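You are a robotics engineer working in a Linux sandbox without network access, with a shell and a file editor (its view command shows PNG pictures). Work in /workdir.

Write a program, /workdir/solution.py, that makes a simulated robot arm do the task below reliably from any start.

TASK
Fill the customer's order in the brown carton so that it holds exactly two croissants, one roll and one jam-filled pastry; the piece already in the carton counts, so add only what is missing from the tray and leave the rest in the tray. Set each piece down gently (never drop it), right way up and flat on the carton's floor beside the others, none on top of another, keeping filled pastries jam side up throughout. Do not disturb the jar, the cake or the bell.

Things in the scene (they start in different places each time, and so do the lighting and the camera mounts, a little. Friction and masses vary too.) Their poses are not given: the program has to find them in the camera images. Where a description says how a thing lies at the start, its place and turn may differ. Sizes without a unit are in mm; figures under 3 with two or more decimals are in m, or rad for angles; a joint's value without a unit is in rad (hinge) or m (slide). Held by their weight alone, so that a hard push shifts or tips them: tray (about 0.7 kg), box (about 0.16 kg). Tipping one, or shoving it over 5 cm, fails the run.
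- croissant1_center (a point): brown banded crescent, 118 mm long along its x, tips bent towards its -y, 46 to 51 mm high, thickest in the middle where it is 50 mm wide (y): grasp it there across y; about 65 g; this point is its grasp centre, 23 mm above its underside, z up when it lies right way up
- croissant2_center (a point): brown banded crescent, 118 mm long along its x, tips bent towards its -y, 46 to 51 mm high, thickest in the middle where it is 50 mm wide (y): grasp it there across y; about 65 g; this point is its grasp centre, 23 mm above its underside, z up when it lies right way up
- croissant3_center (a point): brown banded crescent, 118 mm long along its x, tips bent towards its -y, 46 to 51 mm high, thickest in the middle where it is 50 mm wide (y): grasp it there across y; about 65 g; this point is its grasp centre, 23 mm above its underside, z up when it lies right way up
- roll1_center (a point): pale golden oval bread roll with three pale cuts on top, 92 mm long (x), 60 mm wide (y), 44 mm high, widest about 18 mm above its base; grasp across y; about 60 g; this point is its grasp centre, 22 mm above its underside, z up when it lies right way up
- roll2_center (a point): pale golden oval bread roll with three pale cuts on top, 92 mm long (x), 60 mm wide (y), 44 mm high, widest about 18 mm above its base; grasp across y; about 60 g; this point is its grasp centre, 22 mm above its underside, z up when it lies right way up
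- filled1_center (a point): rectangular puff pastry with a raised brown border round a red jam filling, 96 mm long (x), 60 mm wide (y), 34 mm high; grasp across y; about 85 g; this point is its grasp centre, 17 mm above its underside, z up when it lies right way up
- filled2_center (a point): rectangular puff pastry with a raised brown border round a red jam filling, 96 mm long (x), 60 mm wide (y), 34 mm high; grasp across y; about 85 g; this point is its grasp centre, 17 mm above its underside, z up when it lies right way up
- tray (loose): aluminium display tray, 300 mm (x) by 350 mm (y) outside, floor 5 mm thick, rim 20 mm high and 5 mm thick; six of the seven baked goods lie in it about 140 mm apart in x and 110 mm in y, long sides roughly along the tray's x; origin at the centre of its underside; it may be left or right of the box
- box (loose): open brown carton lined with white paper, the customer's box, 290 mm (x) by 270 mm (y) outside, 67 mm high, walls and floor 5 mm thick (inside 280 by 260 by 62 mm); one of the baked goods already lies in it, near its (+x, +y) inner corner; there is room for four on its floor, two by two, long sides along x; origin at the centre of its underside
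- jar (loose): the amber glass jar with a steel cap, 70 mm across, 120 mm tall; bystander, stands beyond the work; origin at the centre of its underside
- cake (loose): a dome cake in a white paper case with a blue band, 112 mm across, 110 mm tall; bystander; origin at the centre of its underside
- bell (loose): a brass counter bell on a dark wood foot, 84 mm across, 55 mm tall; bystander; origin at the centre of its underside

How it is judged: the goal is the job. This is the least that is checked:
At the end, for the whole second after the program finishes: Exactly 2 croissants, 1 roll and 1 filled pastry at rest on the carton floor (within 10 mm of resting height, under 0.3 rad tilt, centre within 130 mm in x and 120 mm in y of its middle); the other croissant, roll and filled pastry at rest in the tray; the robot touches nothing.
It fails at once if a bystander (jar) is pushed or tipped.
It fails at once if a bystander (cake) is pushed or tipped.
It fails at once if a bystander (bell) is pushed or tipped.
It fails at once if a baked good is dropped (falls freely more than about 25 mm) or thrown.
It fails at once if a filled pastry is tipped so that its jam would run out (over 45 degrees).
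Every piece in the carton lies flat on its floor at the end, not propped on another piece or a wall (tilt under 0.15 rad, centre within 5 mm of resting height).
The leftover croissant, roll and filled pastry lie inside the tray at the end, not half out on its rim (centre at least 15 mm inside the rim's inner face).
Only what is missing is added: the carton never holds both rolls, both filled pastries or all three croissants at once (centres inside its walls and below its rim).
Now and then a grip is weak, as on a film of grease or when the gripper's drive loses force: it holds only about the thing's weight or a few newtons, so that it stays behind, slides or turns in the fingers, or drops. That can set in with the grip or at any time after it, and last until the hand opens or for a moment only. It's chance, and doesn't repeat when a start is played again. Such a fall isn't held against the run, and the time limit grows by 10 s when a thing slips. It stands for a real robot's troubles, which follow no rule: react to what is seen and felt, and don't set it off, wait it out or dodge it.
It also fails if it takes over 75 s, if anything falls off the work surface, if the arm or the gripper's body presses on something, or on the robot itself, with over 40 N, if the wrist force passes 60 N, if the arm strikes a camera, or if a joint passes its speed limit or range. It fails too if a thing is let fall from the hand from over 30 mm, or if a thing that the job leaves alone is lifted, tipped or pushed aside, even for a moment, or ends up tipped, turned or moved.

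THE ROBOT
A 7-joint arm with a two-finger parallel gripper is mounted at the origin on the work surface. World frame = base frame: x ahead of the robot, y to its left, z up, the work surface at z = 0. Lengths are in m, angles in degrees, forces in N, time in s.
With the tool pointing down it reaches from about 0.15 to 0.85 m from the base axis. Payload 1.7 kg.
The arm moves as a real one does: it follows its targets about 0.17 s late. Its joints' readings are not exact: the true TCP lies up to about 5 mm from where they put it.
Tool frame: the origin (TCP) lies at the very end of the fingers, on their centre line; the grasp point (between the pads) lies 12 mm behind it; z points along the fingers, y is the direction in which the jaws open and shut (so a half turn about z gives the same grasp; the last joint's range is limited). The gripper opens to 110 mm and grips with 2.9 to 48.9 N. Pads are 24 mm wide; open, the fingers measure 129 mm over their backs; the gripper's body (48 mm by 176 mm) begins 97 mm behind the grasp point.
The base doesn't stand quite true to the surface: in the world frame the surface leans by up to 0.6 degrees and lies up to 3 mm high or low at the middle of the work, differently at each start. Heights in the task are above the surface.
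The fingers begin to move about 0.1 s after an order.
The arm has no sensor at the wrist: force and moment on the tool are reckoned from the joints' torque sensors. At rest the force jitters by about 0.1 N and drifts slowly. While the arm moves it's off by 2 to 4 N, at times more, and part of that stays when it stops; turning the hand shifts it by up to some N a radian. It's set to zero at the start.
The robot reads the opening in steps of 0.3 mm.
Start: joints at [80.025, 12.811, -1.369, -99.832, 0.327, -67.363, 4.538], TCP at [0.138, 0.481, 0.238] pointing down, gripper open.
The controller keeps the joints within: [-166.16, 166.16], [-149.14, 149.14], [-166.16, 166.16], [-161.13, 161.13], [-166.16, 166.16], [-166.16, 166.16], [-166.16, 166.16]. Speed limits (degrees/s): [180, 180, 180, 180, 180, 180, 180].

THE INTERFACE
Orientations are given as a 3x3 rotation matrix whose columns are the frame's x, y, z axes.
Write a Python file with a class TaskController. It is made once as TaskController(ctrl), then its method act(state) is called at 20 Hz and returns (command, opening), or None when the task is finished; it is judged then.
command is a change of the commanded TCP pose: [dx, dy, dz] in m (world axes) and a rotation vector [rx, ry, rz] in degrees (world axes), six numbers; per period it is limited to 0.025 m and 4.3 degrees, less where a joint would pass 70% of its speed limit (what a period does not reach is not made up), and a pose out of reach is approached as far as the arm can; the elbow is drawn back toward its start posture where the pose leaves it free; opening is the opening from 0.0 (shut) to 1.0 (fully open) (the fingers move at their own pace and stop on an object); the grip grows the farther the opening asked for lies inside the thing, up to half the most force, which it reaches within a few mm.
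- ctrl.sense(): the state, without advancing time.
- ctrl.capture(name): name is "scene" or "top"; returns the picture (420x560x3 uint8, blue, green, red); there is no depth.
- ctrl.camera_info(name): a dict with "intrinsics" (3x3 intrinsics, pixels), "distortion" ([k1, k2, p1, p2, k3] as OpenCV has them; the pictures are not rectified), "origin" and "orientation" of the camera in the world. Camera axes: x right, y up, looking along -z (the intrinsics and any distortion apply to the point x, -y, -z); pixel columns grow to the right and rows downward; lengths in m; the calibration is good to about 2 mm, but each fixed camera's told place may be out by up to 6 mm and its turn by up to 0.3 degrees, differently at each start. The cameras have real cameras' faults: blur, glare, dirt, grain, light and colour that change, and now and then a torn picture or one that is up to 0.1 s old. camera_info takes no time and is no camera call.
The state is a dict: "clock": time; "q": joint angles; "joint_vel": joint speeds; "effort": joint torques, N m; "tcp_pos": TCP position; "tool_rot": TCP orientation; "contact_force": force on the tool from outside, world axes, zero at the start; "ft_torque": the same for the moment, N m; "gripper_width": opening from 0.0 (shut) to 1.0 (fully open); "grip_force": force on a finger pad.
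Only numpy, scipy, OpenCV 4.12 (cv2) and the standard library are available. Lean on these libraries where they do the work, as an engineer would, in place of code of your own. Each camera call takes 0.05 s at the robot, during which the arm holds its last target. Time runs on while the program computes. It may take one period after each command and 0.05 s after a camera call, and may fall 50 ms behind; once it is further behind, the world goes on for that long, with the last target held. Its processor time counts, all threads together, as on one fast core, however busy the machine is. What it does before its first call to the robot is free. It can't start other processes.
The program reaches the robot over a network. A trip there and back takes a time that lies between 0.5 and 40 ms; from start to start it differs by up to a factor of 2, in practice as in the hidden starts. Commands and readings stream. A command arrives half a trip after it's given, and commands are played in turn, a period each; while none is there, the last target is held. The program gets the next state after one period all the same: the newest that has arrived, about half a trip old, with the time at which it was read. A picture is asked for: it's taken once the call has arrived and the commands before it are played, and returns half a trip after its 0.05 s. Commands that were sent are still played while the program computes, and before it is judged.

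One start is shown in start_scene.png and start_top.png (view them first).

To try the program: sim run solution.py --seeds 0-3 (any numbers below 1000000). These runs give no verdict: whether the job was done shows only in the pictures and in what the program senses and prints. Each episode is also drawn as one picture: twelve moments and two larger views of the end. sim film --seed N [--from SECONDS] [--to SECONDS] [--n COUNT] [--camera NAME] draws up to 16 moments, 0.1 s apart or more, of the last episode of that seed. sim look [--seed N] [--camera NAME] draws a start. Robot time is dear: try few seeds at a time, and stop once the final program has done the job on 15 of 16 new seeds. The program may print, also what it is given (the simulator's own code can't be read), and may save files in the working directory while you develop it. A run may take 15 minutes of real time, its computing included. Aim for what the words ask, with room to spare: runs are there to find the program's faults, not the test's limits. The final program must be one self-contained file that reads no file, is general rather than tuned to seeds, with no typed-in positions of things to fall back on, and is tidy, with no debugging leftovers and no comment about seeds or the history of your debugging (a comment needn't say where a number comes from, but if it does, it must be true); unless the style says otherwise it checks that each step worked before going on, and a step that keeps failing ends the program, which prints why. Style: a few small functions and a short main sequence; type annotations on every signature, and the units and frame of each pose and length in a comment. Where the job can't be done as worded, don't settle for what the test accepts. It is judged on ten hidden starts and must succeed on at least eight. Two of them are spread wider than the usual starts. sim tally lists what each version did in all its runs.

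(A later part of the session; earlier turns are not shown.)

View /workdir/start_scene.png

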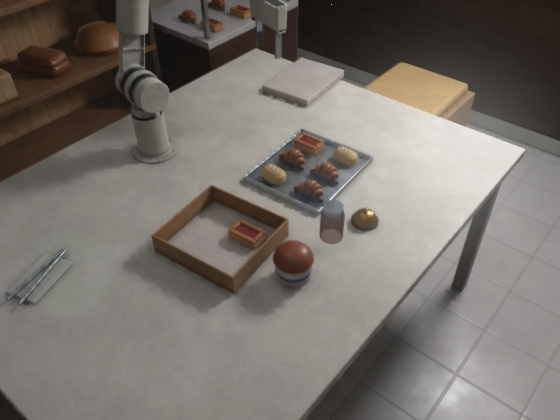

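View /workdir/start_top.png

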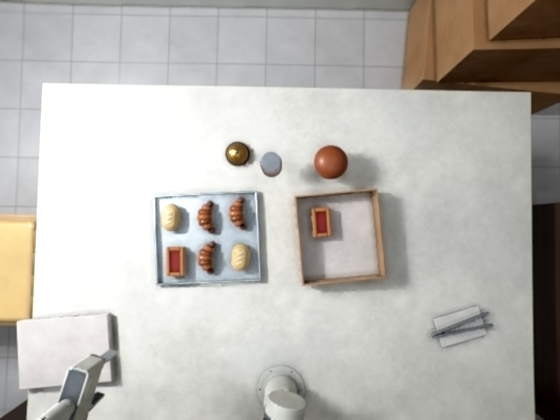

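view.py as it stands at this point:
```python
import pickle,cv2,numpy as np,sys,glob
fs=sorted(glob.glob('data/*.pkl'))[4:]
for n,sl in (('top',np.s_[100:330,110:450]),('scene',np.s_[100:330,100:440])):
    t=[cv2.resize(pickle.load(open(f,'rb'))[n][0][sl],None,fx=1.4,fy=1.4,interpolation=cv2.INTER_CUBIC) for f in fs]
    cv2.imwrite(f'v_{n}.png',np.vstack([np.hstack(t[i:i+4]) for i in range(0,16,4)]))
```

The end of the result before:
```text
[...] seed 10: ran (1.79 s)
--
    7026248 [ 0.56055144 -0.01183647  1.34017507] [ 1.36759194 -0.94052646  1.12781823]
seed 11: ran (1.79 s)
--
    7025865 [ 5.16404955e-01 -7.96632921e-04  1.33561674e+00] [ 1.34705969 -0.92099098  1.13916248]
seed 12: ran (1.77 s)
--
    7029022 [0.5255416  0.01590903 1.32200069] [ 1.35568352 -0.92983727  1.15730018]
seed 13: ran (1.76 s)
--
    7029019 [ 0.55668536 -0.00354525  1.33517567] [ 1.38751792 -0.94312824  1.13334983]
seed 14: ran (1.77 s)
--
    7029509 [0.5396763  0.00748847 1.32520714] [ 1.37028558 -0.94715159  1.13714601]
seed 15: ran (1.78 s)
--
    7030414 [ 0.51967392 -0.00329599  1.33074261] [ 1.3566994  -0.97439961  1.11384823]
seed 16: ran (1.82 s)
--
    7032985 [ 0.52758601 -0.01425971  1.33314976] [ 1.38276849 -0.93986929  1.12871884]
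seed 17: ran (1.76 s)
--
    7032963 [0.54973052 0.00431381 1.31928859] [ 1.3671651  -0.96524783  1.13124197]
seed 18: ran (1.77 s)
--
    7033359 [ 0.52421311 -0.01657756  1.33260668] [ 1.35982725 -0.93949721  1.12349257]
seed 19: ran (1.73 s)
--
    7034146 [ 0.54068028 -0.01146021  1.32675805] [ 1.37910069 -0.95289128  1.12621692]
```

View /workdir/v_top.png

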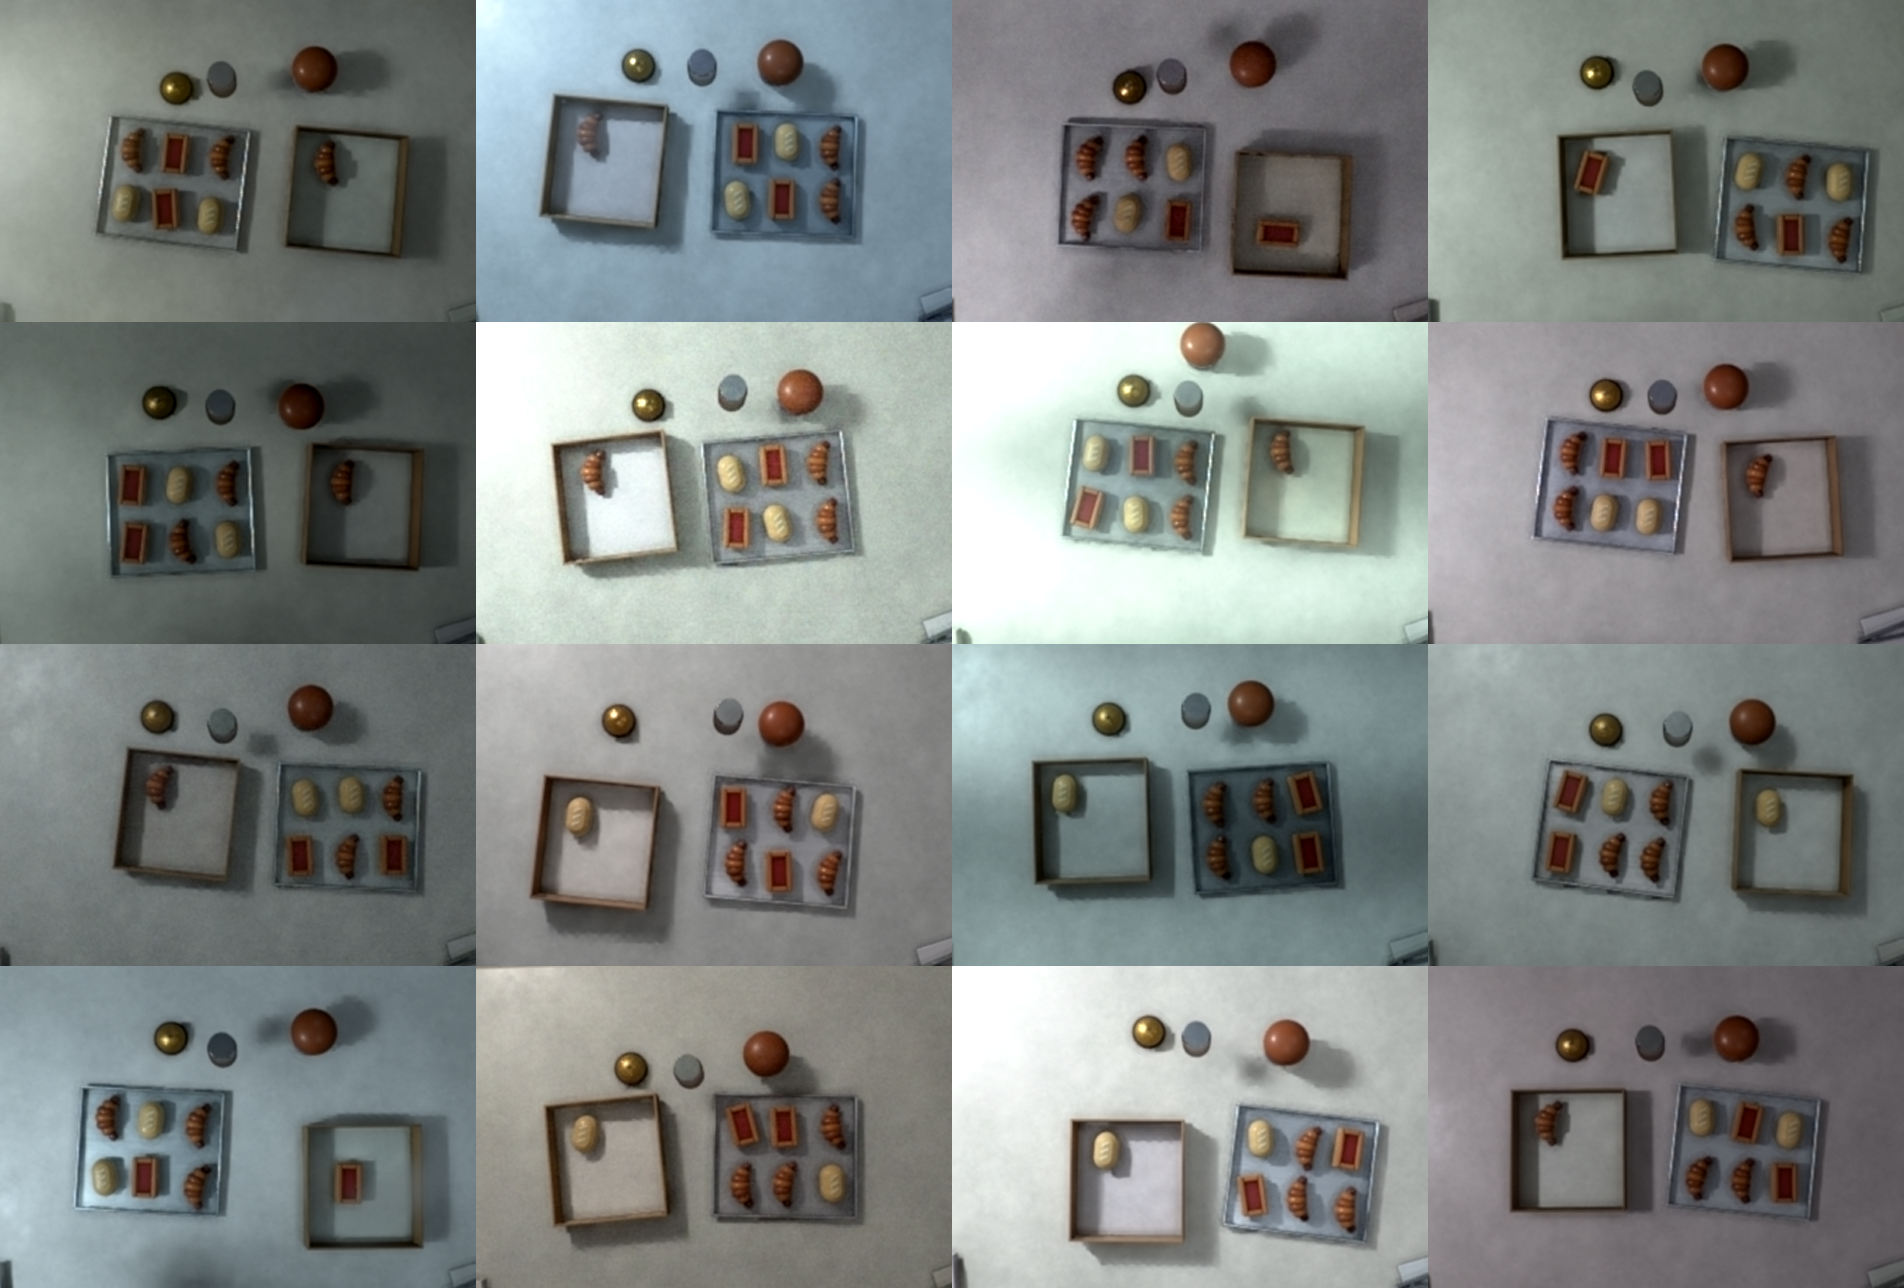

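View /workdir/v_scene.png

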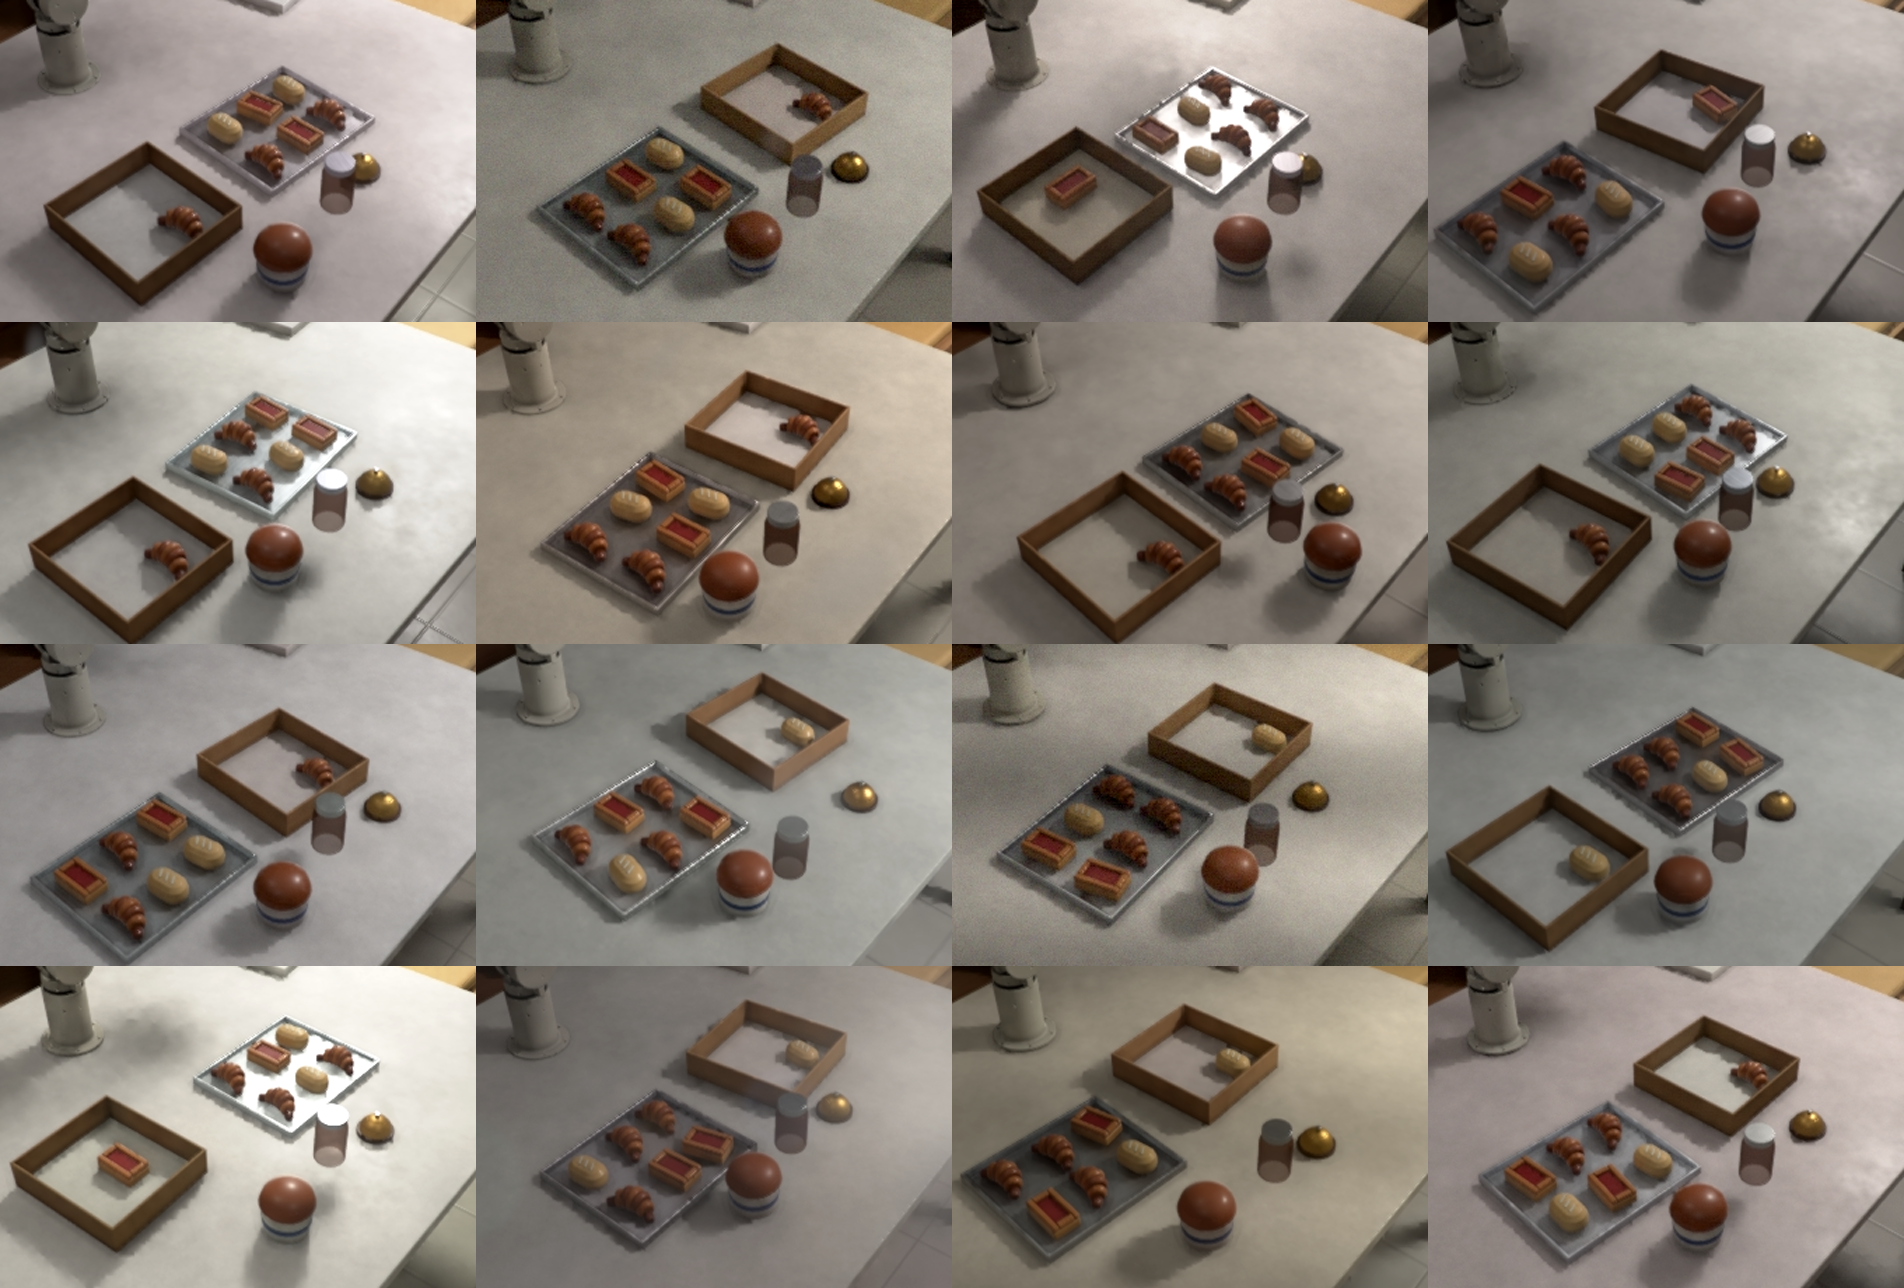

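```bash
cd /workdir; mkdir -p ex; cat > explore.py <<'E'
import numpy as np, cv2, pickle, time
from scipy.spatial.transform import Rotation as R
def down(yaw,tilt=(0,0,0)): return R.from_rotvec(np.radians(tilt))*R.from_euler('z',yaw,degrees=True)*R.from_euler('x',180,degrees=True)
class TaskController:
    def __init__(s, ctrl):
        s.c=ctrl; s.g=s.main(); s.log=[]; s.op=1.; s.pics=[]; s.p=None
    def act(s, st):
        s.st=st
        if s.p is None: s.p=st['tcp_pos'].copy(); s.r=R.from_matrix(st['tool_rot'])
        s.log.append(dict(st,cmd=s.p.copy(),op=s.op))
        c=next(s.g,None)
        return None if c is None else (c,s.op)
    def move(s,p,r,T):
        n=int(T*20); d=np.array(p)-s.p; w=(r*s.r.inv()).as_rotvec(degrees=True)
        u=np.linspace(0,1,n+1); u=u*u*(3-2*u)
        for k in np.diff(u):
            s.p=s.p+k*d; yield np.r_[k*d,k*w]
        s.r=r
    def wait(s,T):
        for _ in range(int(T*20)): yield np.zeros(6)
    def snap(s):
        s.pics.append(dict(st=s.st,**{n:[s.c.capture(n) for _ in range(3)] for n in('top','scene')}))
        print(round(s.st['clock'],2),(s.st['tcp_pos']-s.p).round(4),s.st['q'].round(0),s.st['contact_force'].round(1),s.st['gripper_width'])
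    def main(s):
        s.snap()
        for p,r in (((.45,.22,.13),down(90)),((.45,.22,.13),down(0)),((.5,-.22,.13),down(0)),((.30,0,.05),down(0)),((.30,0,.05),down(0,(0,-30,0)))):
            if p[2]<.1 and s.p[2]>.1: yield from s.move((p[0]-.03,p[1],.13),r,1.5)
            yield from s.move((p[0]-.03*(p[2]<.1),p[1],p[2]),r,1.6); yield from s.wait(.6); s.snap()
            s.op=1-s.op; yield from s.wait(1.2); s.snap()
        yield from s.move((.25,0,.02),down(0),1.2); yield from s.wait(.3)
        f0=None
        for i in range(40):
            s.p[2]-=.001; yield np.array([0,0,-.001,0,0,0])
            if i==6:f0=s.st['contact_force'][2]
            if i>6 and s.st['contact_force'][2]-f0>4:break
        yield from s.wait(.5)
        yield from s.move((.25,0,.05),down(0),.6)
        pickle.dump(dict(log=s.log,pics=s.pics,info={n:s.c.camera_info(n) for n in('top','scene')}),open('ex/e.pkl','wb'))
E
sim run explore.py --seeds 1; cat > view.py <<'E'
import pickle,cv2,numpy as np
d=pickle.load(open('ex/e.pkl','rb'))
for n,sl in (('top',np.s_[140:370,150:420]),('scene',np.s_[40:270,110:380])):
    t=[cv2.resize(p[n][0][sl],None,fx=1.8,fy=1.8,interpolation=cv2.INTER_CUBIC) for p in d['pics']];t.append(t[0])
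    cv2.imwrite(f'v_{n}.png',np.vstack([np.hstack(t[i:i+4]) for i in range(0,12,4)]))
for l in d['log'][-60:]: print(round(l['clock'],2),l['cmd'].round(4),l['tcp_pos'].round(4),l['contact_force'].round(1))
print([round(l['gripper_width'],2) for l in d['log'][40:130]])
E
python3 view.py
```

View /workdir/v_top.png

View /workdir/v_scene.png

```text
seed 1: ran (29.93 s)
  peaks (forces smoothed over 0.04 s; joint_speed as a share of its limit): {'wrist_N': 0.86, 'joint_speed': 0.69}
  printed:
    0.0 [0. 0. 0.] [  80.   13.   -1. -100.    0.  -67.    5.] [0. 0. 0.] 1.001141924959217
    2.68 [0.0004 0.0008 0.    ] [  38.   21.   -9. -106.    4.  -53.  -63.] [-0.4  1.9 -0.2] 1.001141924959217
    4.38 [0.0001 0.     0.    ] [  36.   20.   -6. -107.    3.  -53.  -62.] [-0.3  3.1 -0.5] 0.002773246329526917
    7.08 [-0.0001 -0.      0.    ] [  43.   23.  -16. -105.    8.  -53.   24.] [-3.5  0.6  0.2] 0.002773246329526917
    8.79 [0.0001 0.     0.    ] [  40.   21.  -11. -106.    5.  -53.   26.] [-4.3  0.6  1.2] 1.001141924959217
    11.49 [0.0008 0.0004 0.0001] [-12.  26. -10. -99.   5. -56. -24.] [-4.3  0.5  0.1] 1.001141924959217
    13.19 [0.0001 0.     0.    ] [ -15.   25.   -6. -100.    3.  -55.  -22.] [-4.9  0.5  0.4] 0.002773246329526917
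    17.39 [-0.0008 -0.0001 -0.0002] [  14.    6.   -5. -143.    1.  -32.    8.] [-3.9  0.8  0.8] 0.002773246329526917
    19.09 [0.0001 0.     0.    ] [  15.    6.   -6. -142.    1.  -32.    8.] [-4.7  0.7  1.1] 1.001141924959217
    21.79 [ 0.0069 -0.0067  0.0141] [  20.   -4.  -22. -161. -102.   -2.  100.] [-4.9  1.  -1.8] 1.001141924959217
    23.49 [ 0.0071 -0.007   0.0141] [  21.   -4.  -23. -161. -102.   -2.  100.] [-5.7  1.2 -1. ] 0.002773246329526917
seed 1 drawn, picture: /workdir/pics/film_21_1.png
1 run
25.65 [0.25  0.    0.017] [ 0.2692 -0.0137  0.045 ] [-4.   0.2  0.3]
25.7 [0.25  0.    0.016] [ 0.2695 -0.0135  0.0448] [-2.9  1.4  0.7]
25.75 [0.25  0.    0.015] [ 0.27   -0.0134  0.0444] [-3.4  0.2  0.9]
25.8 [0.25  0.    0.014] [ 0.27   -0.0135  0.0436] [-4.5  0.8  1.2]
25.85 [0.25  0.    0.013] [ 0.2698 -0.0137  0.0426] [-4.3  1.   0.4]
25.9 [0.25  0.    0.012] [ 0.2696 -0.0138  0.0415] [-5.3  1.6  0.7]
25.95 [0.25  0.    0.011] [ 0.2694 -0.0138  0.0404] [-3.1  1.   1.2]
26.0 [0.25 0.   0.01] [ 0.2693 -0.0139  0.0393] [-3.7 -0.1  1.7]
26.05 [0.25  0.    0.009] [ 0.2693 -0.0139  0.0382] [-3.9 -0.3  0.8]
26.1 [0.25  0.    0.008] [ 0.2692 -0.0139  0.0372] [-4.4  0.2  0.3]
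26.15 [0.25  0.    0.007] [ 0.2692 -0.0139  0.0361] [-6.   1.1  1.1]
26.2 [0.25  0.    0.006] [ 0.2692 -0.0139  0.0351] [-4.5  1.9  0.9]
26.25 [0.25  0.    0.005] [ 0.2691 -0.0139  0.0341] [-3.9  0.9  0.9]
26.3 [0.25  0.    0.004] [ 0.2691 -0.0139  0.0331] [-3.9 -0.2  1.3]
26.35 [0.25  0.    0.003] [ 0.2691 -0.0139  0.0321] [-4.   0.9  1.1]
26.4 [0.25  0.    0.002] [ 0.2691 -0.0139  0.0311] [-4.8  0.5  0.7]
26.45 [0.25  0.    0.001] [ 0.2691 -0.0139  0.0301] [-5.   0.1  1.4]
26.5 [0.25 0.   0.  ] [ 0.2691 -0.0139  0.0291] [-4.5  0.7  0.2]
26.55 [ 0.25   0.    -0.001] [ 0.2691 -0.0139  0.0281] [-4.3 -0.2  1.1]
26.6 [ 0.25   0.    -0.002] [ 0.2691 -0.0139  0.0271] [-4.3  1.1  1.6]
26.65 [ 0.25   0.    -0.003] [ 0.2691 -0.0139  0.0261] [-4.5  0.   2.6]
26.7 [ 0.25   0.    -0.004] [ 0.2691 -0.0139  0.0251] [-4.7  1.1  2. ]
26.75 [ 0.25   0.    -0.005] [ 0.2691 -0.0139  0.0241] [-5.3 -0.3  1.3]
26.8 [ 0.25   0.    -0.006] [ 0.2691 -0.0139  0.0231] [-4.4  0.   2. ]
26.85 [ 0.25   0.    -0.007] [ 0.2691 -0.0139  0.0221] [-4.6  0.4  1.7]
26.9 [ 0.25   0.    -0.008] [ 0.2691 -0.0139  0.0211] [-4.5  0.9  1.1]
26.95 [ 0.25   0.    -0.009] [ 0.2691 -0.0139  0.0201] [-5.   0.6 -0. ]
27.0 [ 0.25  0.   -0.01] [ 0.2691 -0.0139  0.0191] [-4.6  1.3  0.4]
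27.05 [ 0.25   0.    -0.011] [ 0.2691 -0.0139  0.0181] [-4.6  0.7  1.9]
27.1 [ 0.25   0.    -0.012] [ 0.2691 -0.0139  0.0171] [-3.9 -0.1  1.5]
27.15 [ 0.25   0.    -0.013] [ 0.2691 -0.0139  0.0161] [-4.5 -0.5  0.5]
27.2 [ 0.25   0.    -0.014] [ 0.2691 -0.0139  0.0151] [-4.3  0.3  0.8]
27.25 [ 0.25   0.    -0.015] [ 0.2691 -0.0139  0.0141] [-4.6  0.7  0.6]
27.3 [ 0.25   0.    -0.016] [ 0.2691 -0.0139  0.0131] [-4.8  0.8  0.4]
27.35 [ 0.25   0.    -0.017] [ 0.2691 -0.0139  0.0121] [-4.8  1.3  1.8]
27.4 [ 0.25   0.    -0.018] [ 0.2691 -0.0139  0.0111] [-4.6  1.6  0.6]
27.45 [ 0.25   0.    -0.019] [ 0.2691 -0.0139  0.0101] [-4.6  0.5  0.7]
27.5 [ 0.25  0.   -0.02] [ 0.2691 -0.0139  0.0091] [-5.1  0.3  0.5]
27.55 [ 0.25  0.   -0.02] [ 0.2691 -0.0139  0.0081] [-4.7  0.6  1.2]
27.6 [ 0.25  0.   -0.02] [ 0.2691 -0.0139  0.0071] [-4.7  0.6  1.7]
27.65 [ 0.25  0.   -0.02] [ 0.269  -0.0139  0.0062] [-4.7  0.9  1.4]
27.7 [ 0.25  0.   -0.02] [ 0.2689 -0.0139  0.0057] [-3.8  0.6  1.9]
27.75 [ 0.25  0.   -0.02] [ 0.2689 -0.0139  0.0054] [-4.5  1.2  2.1]
27.8 [ 0.25  0.   -0.02] [ 0.269  -0.0139  0.0053] [-4.3  1.2  2.2]
27.85 [ 0.25  0.   -0.02] [ 0.2691 -0.0139  0.0053] [-4.3  1.4  2. ]
27.9 [ 0.25  0.   -0.02] [ 0.269  -0.0138  0.0052] [-4.1  1.3  1.4]
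27.95 [ 0.25  0.   -0.02] [ 0.269  -0.0138  0.0052] [-4.5  1.6  1.3]
28.0 [ 0.25  0.   -0.02] [ 0.269  -0.0138  0.0051] [-4.3  1.4  1.8]
28.05 [ 0.25    0.     -0.0186] [ 0.269  -0.0138  0.0051] [-3.9  1.2  1.7]
28.1 [ 0.25    0.     -0.0148] [ 0.269  -0.0138  0.0051] [-3.9  1.2  1.6]
28.15 [ 0.25    0.     -0.0091] [ 0.2691 -0.0139  0.0052] [-3.7  1.1  1.1]
28.2 [ 0.25    0.     -0.0019] [ 0.2684 -0.0138  0.006 ] [-3.1  1.3 -0.8]
28.25 [0.25   0.     0.0063] [ 0.2672 -0.0139  0.0082] [-4.5  0.6 -0.9]
28.3 [0.25  0.    0.015] [ 0.2668 -0.0141  0.0122] [-4.2  1.7 -2.6]
28.35 [0.25   0.     0.0237] [ 0.267  -0.0141  0.0179] [-3.9  0.4 -1.2]
28.4 [0.25   0.     0.0319] [ 0.2673 -0.0141  0.0248] [-4.4  1.1 -1.8]
28.45 [0.25   0.     0.0391] [ 0.2677 -0.0139  0.0325] [-4.2  0.3 -2. ]
28.5 [0.25   0.     0.0448] [ 0.268  -0.0137  0.0406] [-4.7  0.8 -1.9]
28.55 [0.25   0.     0.0486] [ 0.2683 -0.0136  0.0487] [-4.1  0.7 -1.3]
28.6 [0.25 0.   0.05] [ 0.2686 -0.0134  0.0563] [-3.4 -0.2 -1.4]
[1.0, 1.0, 1.0, 1.0, 1.0, 1.0, 1.0, 1.0, 0.95, 0.89, 0.82, 0.75, 0.67, 0.6, 0.53, 0.45, 0.38, 0.31, 0.24, 0.16, 0.09, 0.03, 0.01, 0.01, 0.0, 0.0, 0.0, 0.0, 0.0, 0.0, 0.0, 0.0, 0.0, 0.0, 0.0, 0.0, 0.0, 0.0, 0.0, 0.0, 0.0, 0.0, 0.0, 0.0, 0.0, 0.0, 0.0, 0.0, 0.0, 0.0, 0.0, 0.0, 0.0, 0.0, 0.0, 0.0, 0.0, 0.0, 0.0, 0.0, 0.0, 0.0, 0.0, 0.0, 0.0, 0.0, 0.0, 0.0, 0.0, 0.0, 0.0, 0.0, 0.0, 0.0, 0.0, 0.01, 0.05, 0.12, 0.19, 0.26, 0.33, 0.4, 0.48, 0.55, 0.62, 0.69, 0.77, 0.84, 0.91, 0.97]
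```

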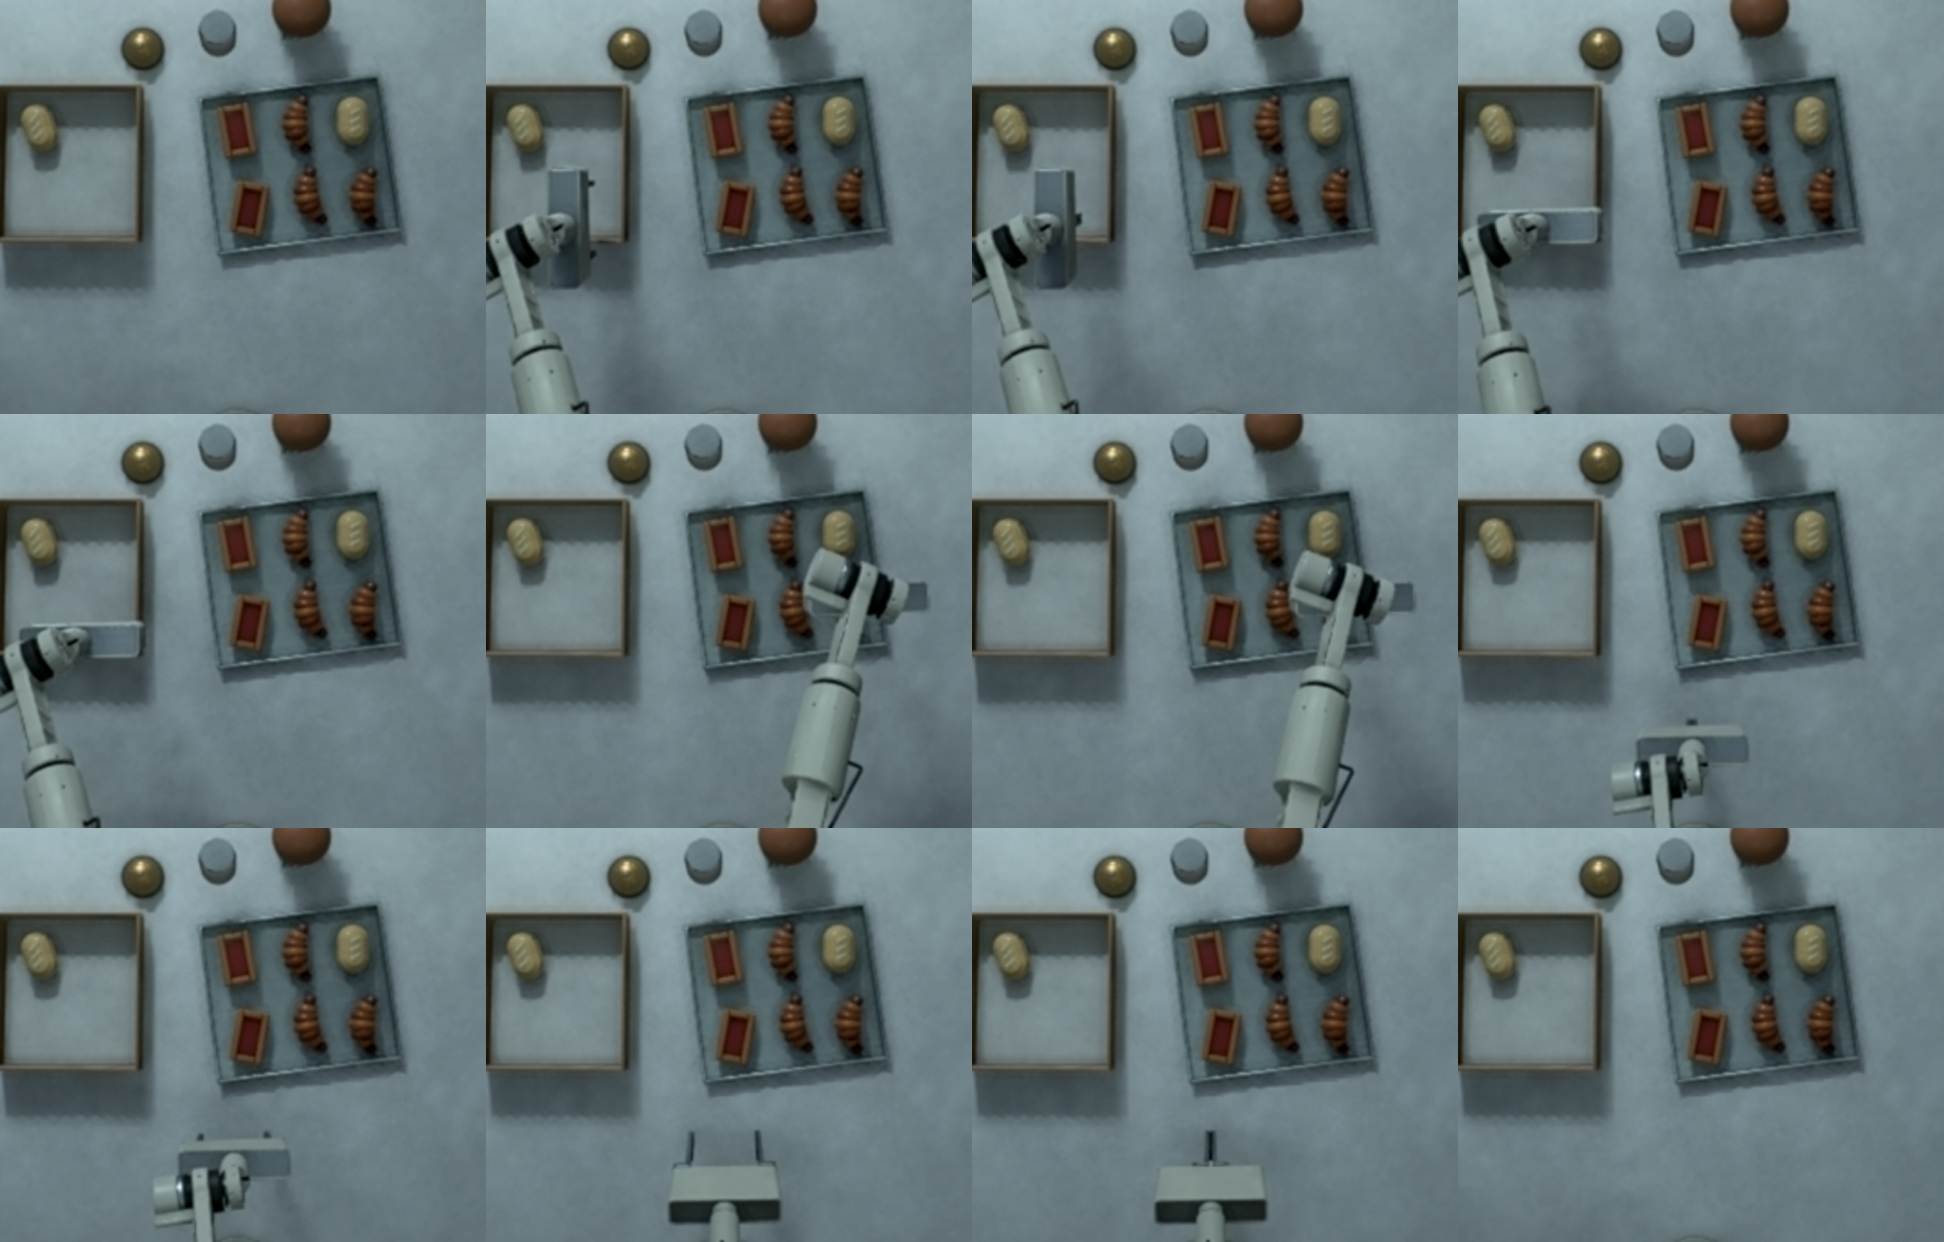

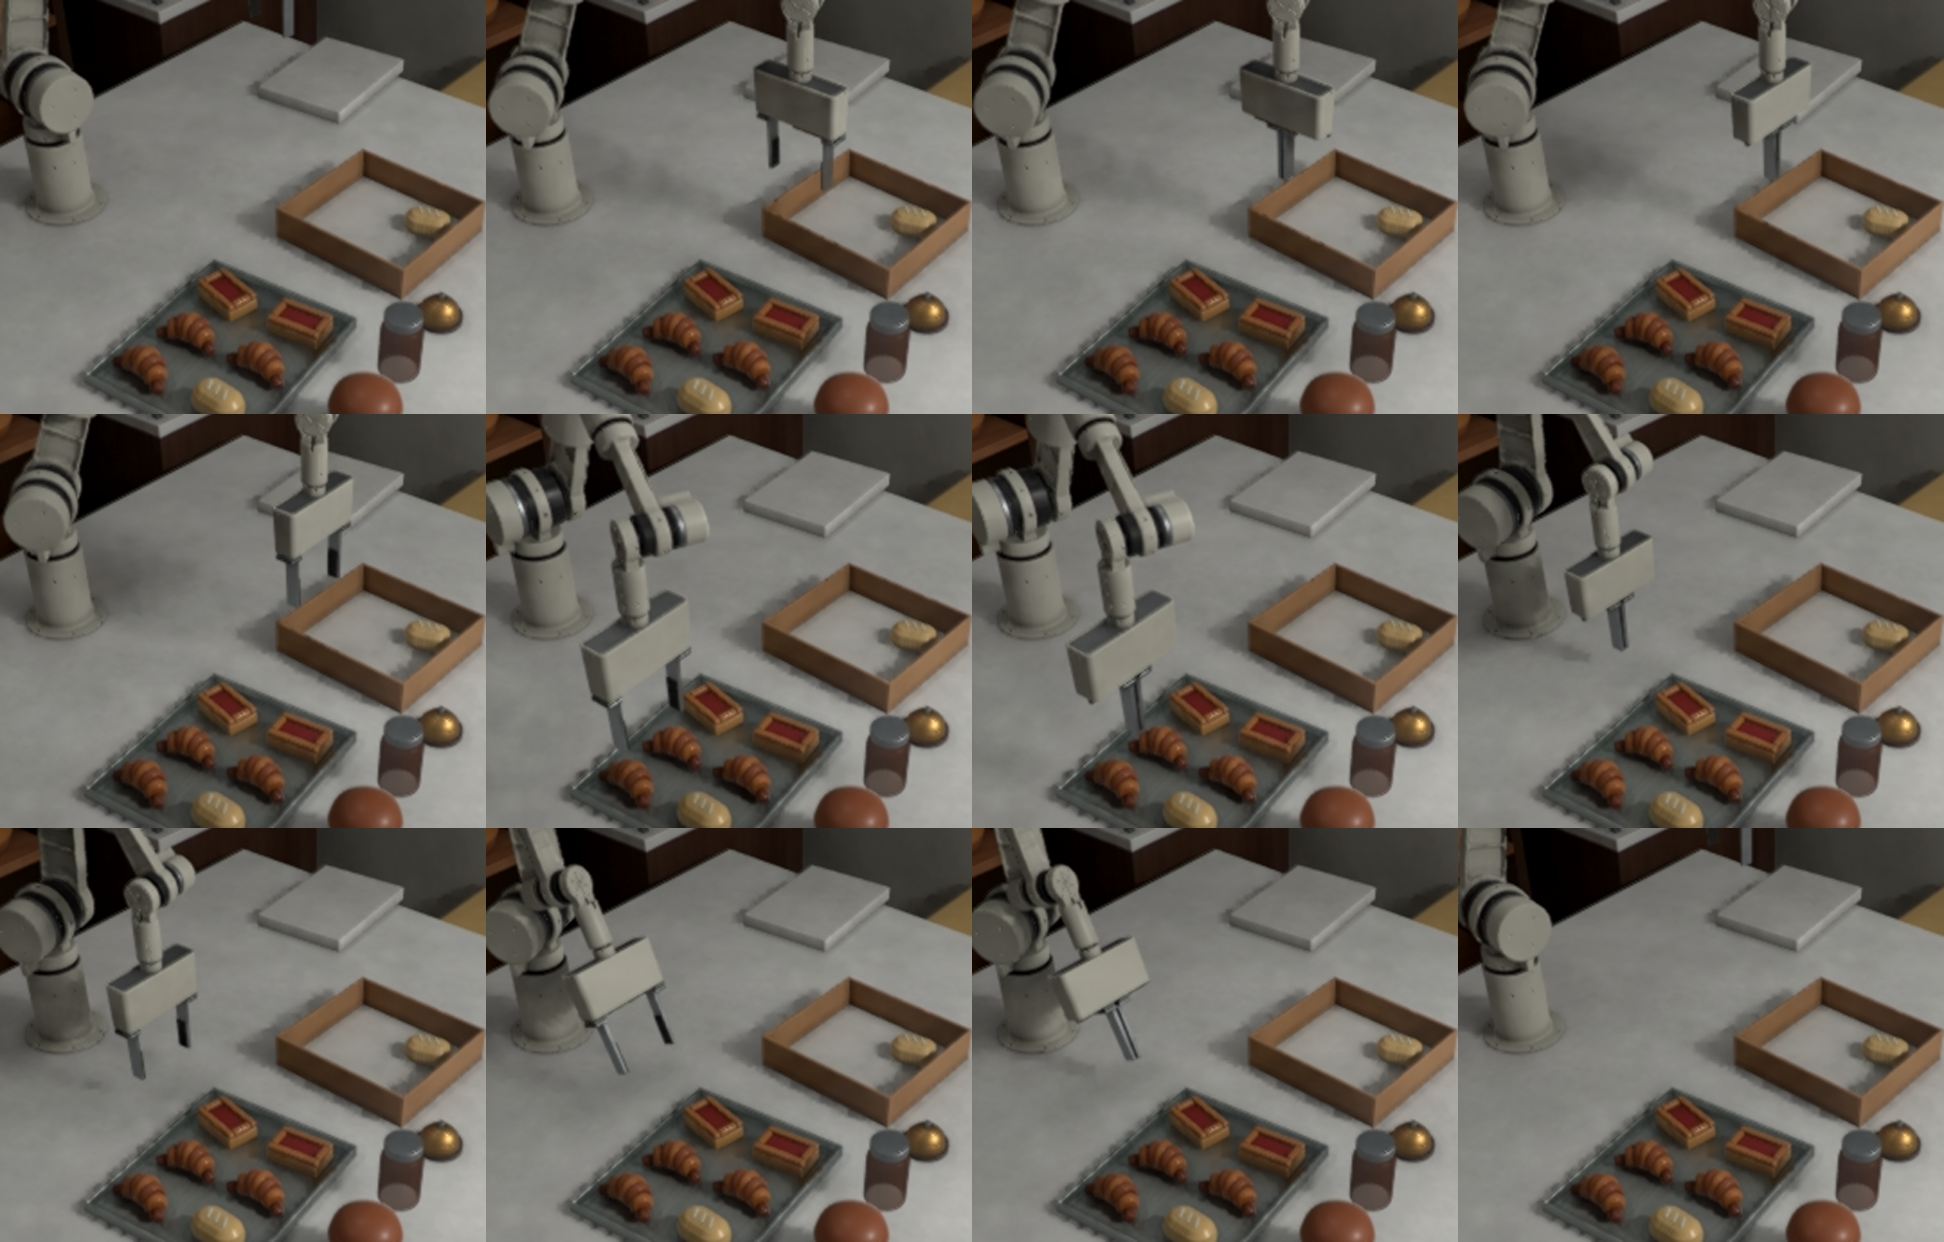

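```bash
cd /workdir; cat > view.py <<'E'
import pickle,cv2,numpy as np,glob
fs=sorted(glob.glob('data/*.pkl'))
def ortho(img,info,z,res=.002):
    x,y=np.meshgrid(np.arange(.80,.30,-res),np.arange(.45,-.45,-res),indexing='ij')
    P=(np.stack([x,y,0*x+z],-1)-info['origin'])@info['orientation']*[1,-1,-1]
    uv=cv2.projectPoints(P.reshape(-1,3),np.zeros(3),np.zeros(3),info['intrinsics'],info['distortion'])[0].reshape(*x.shape,2).astype('f4')
    return cv2.remap(img,uv,None,cv2.INTER_CUBIC)
rows=[]
for i in (3,0,5,6,10,12,14):
    d=pickle.load(open(fs[i],'rb'))
    o=ortho(np.median(d['top'],0).astype('f4'),d['top_info'],.025)
    o=o/np.median(o.reshape(-1,3),0)
    s=o.mean(2)+.15
    a=(o[...,2]-o[...,1])/s;b=(o[...,1]-o[...,0])/s
    g=lambda v:np.dstack([v]*3)
    rows.append(np.hstack([o*160,g(a*200+60),g(b*300+60),g((a+b)*150+60)]))
cv2.imwrite('v0.png',np.vstack(rows).clip(0,255).astype('u1'))
E
python3 view.py
```

View /workdir/v0.png

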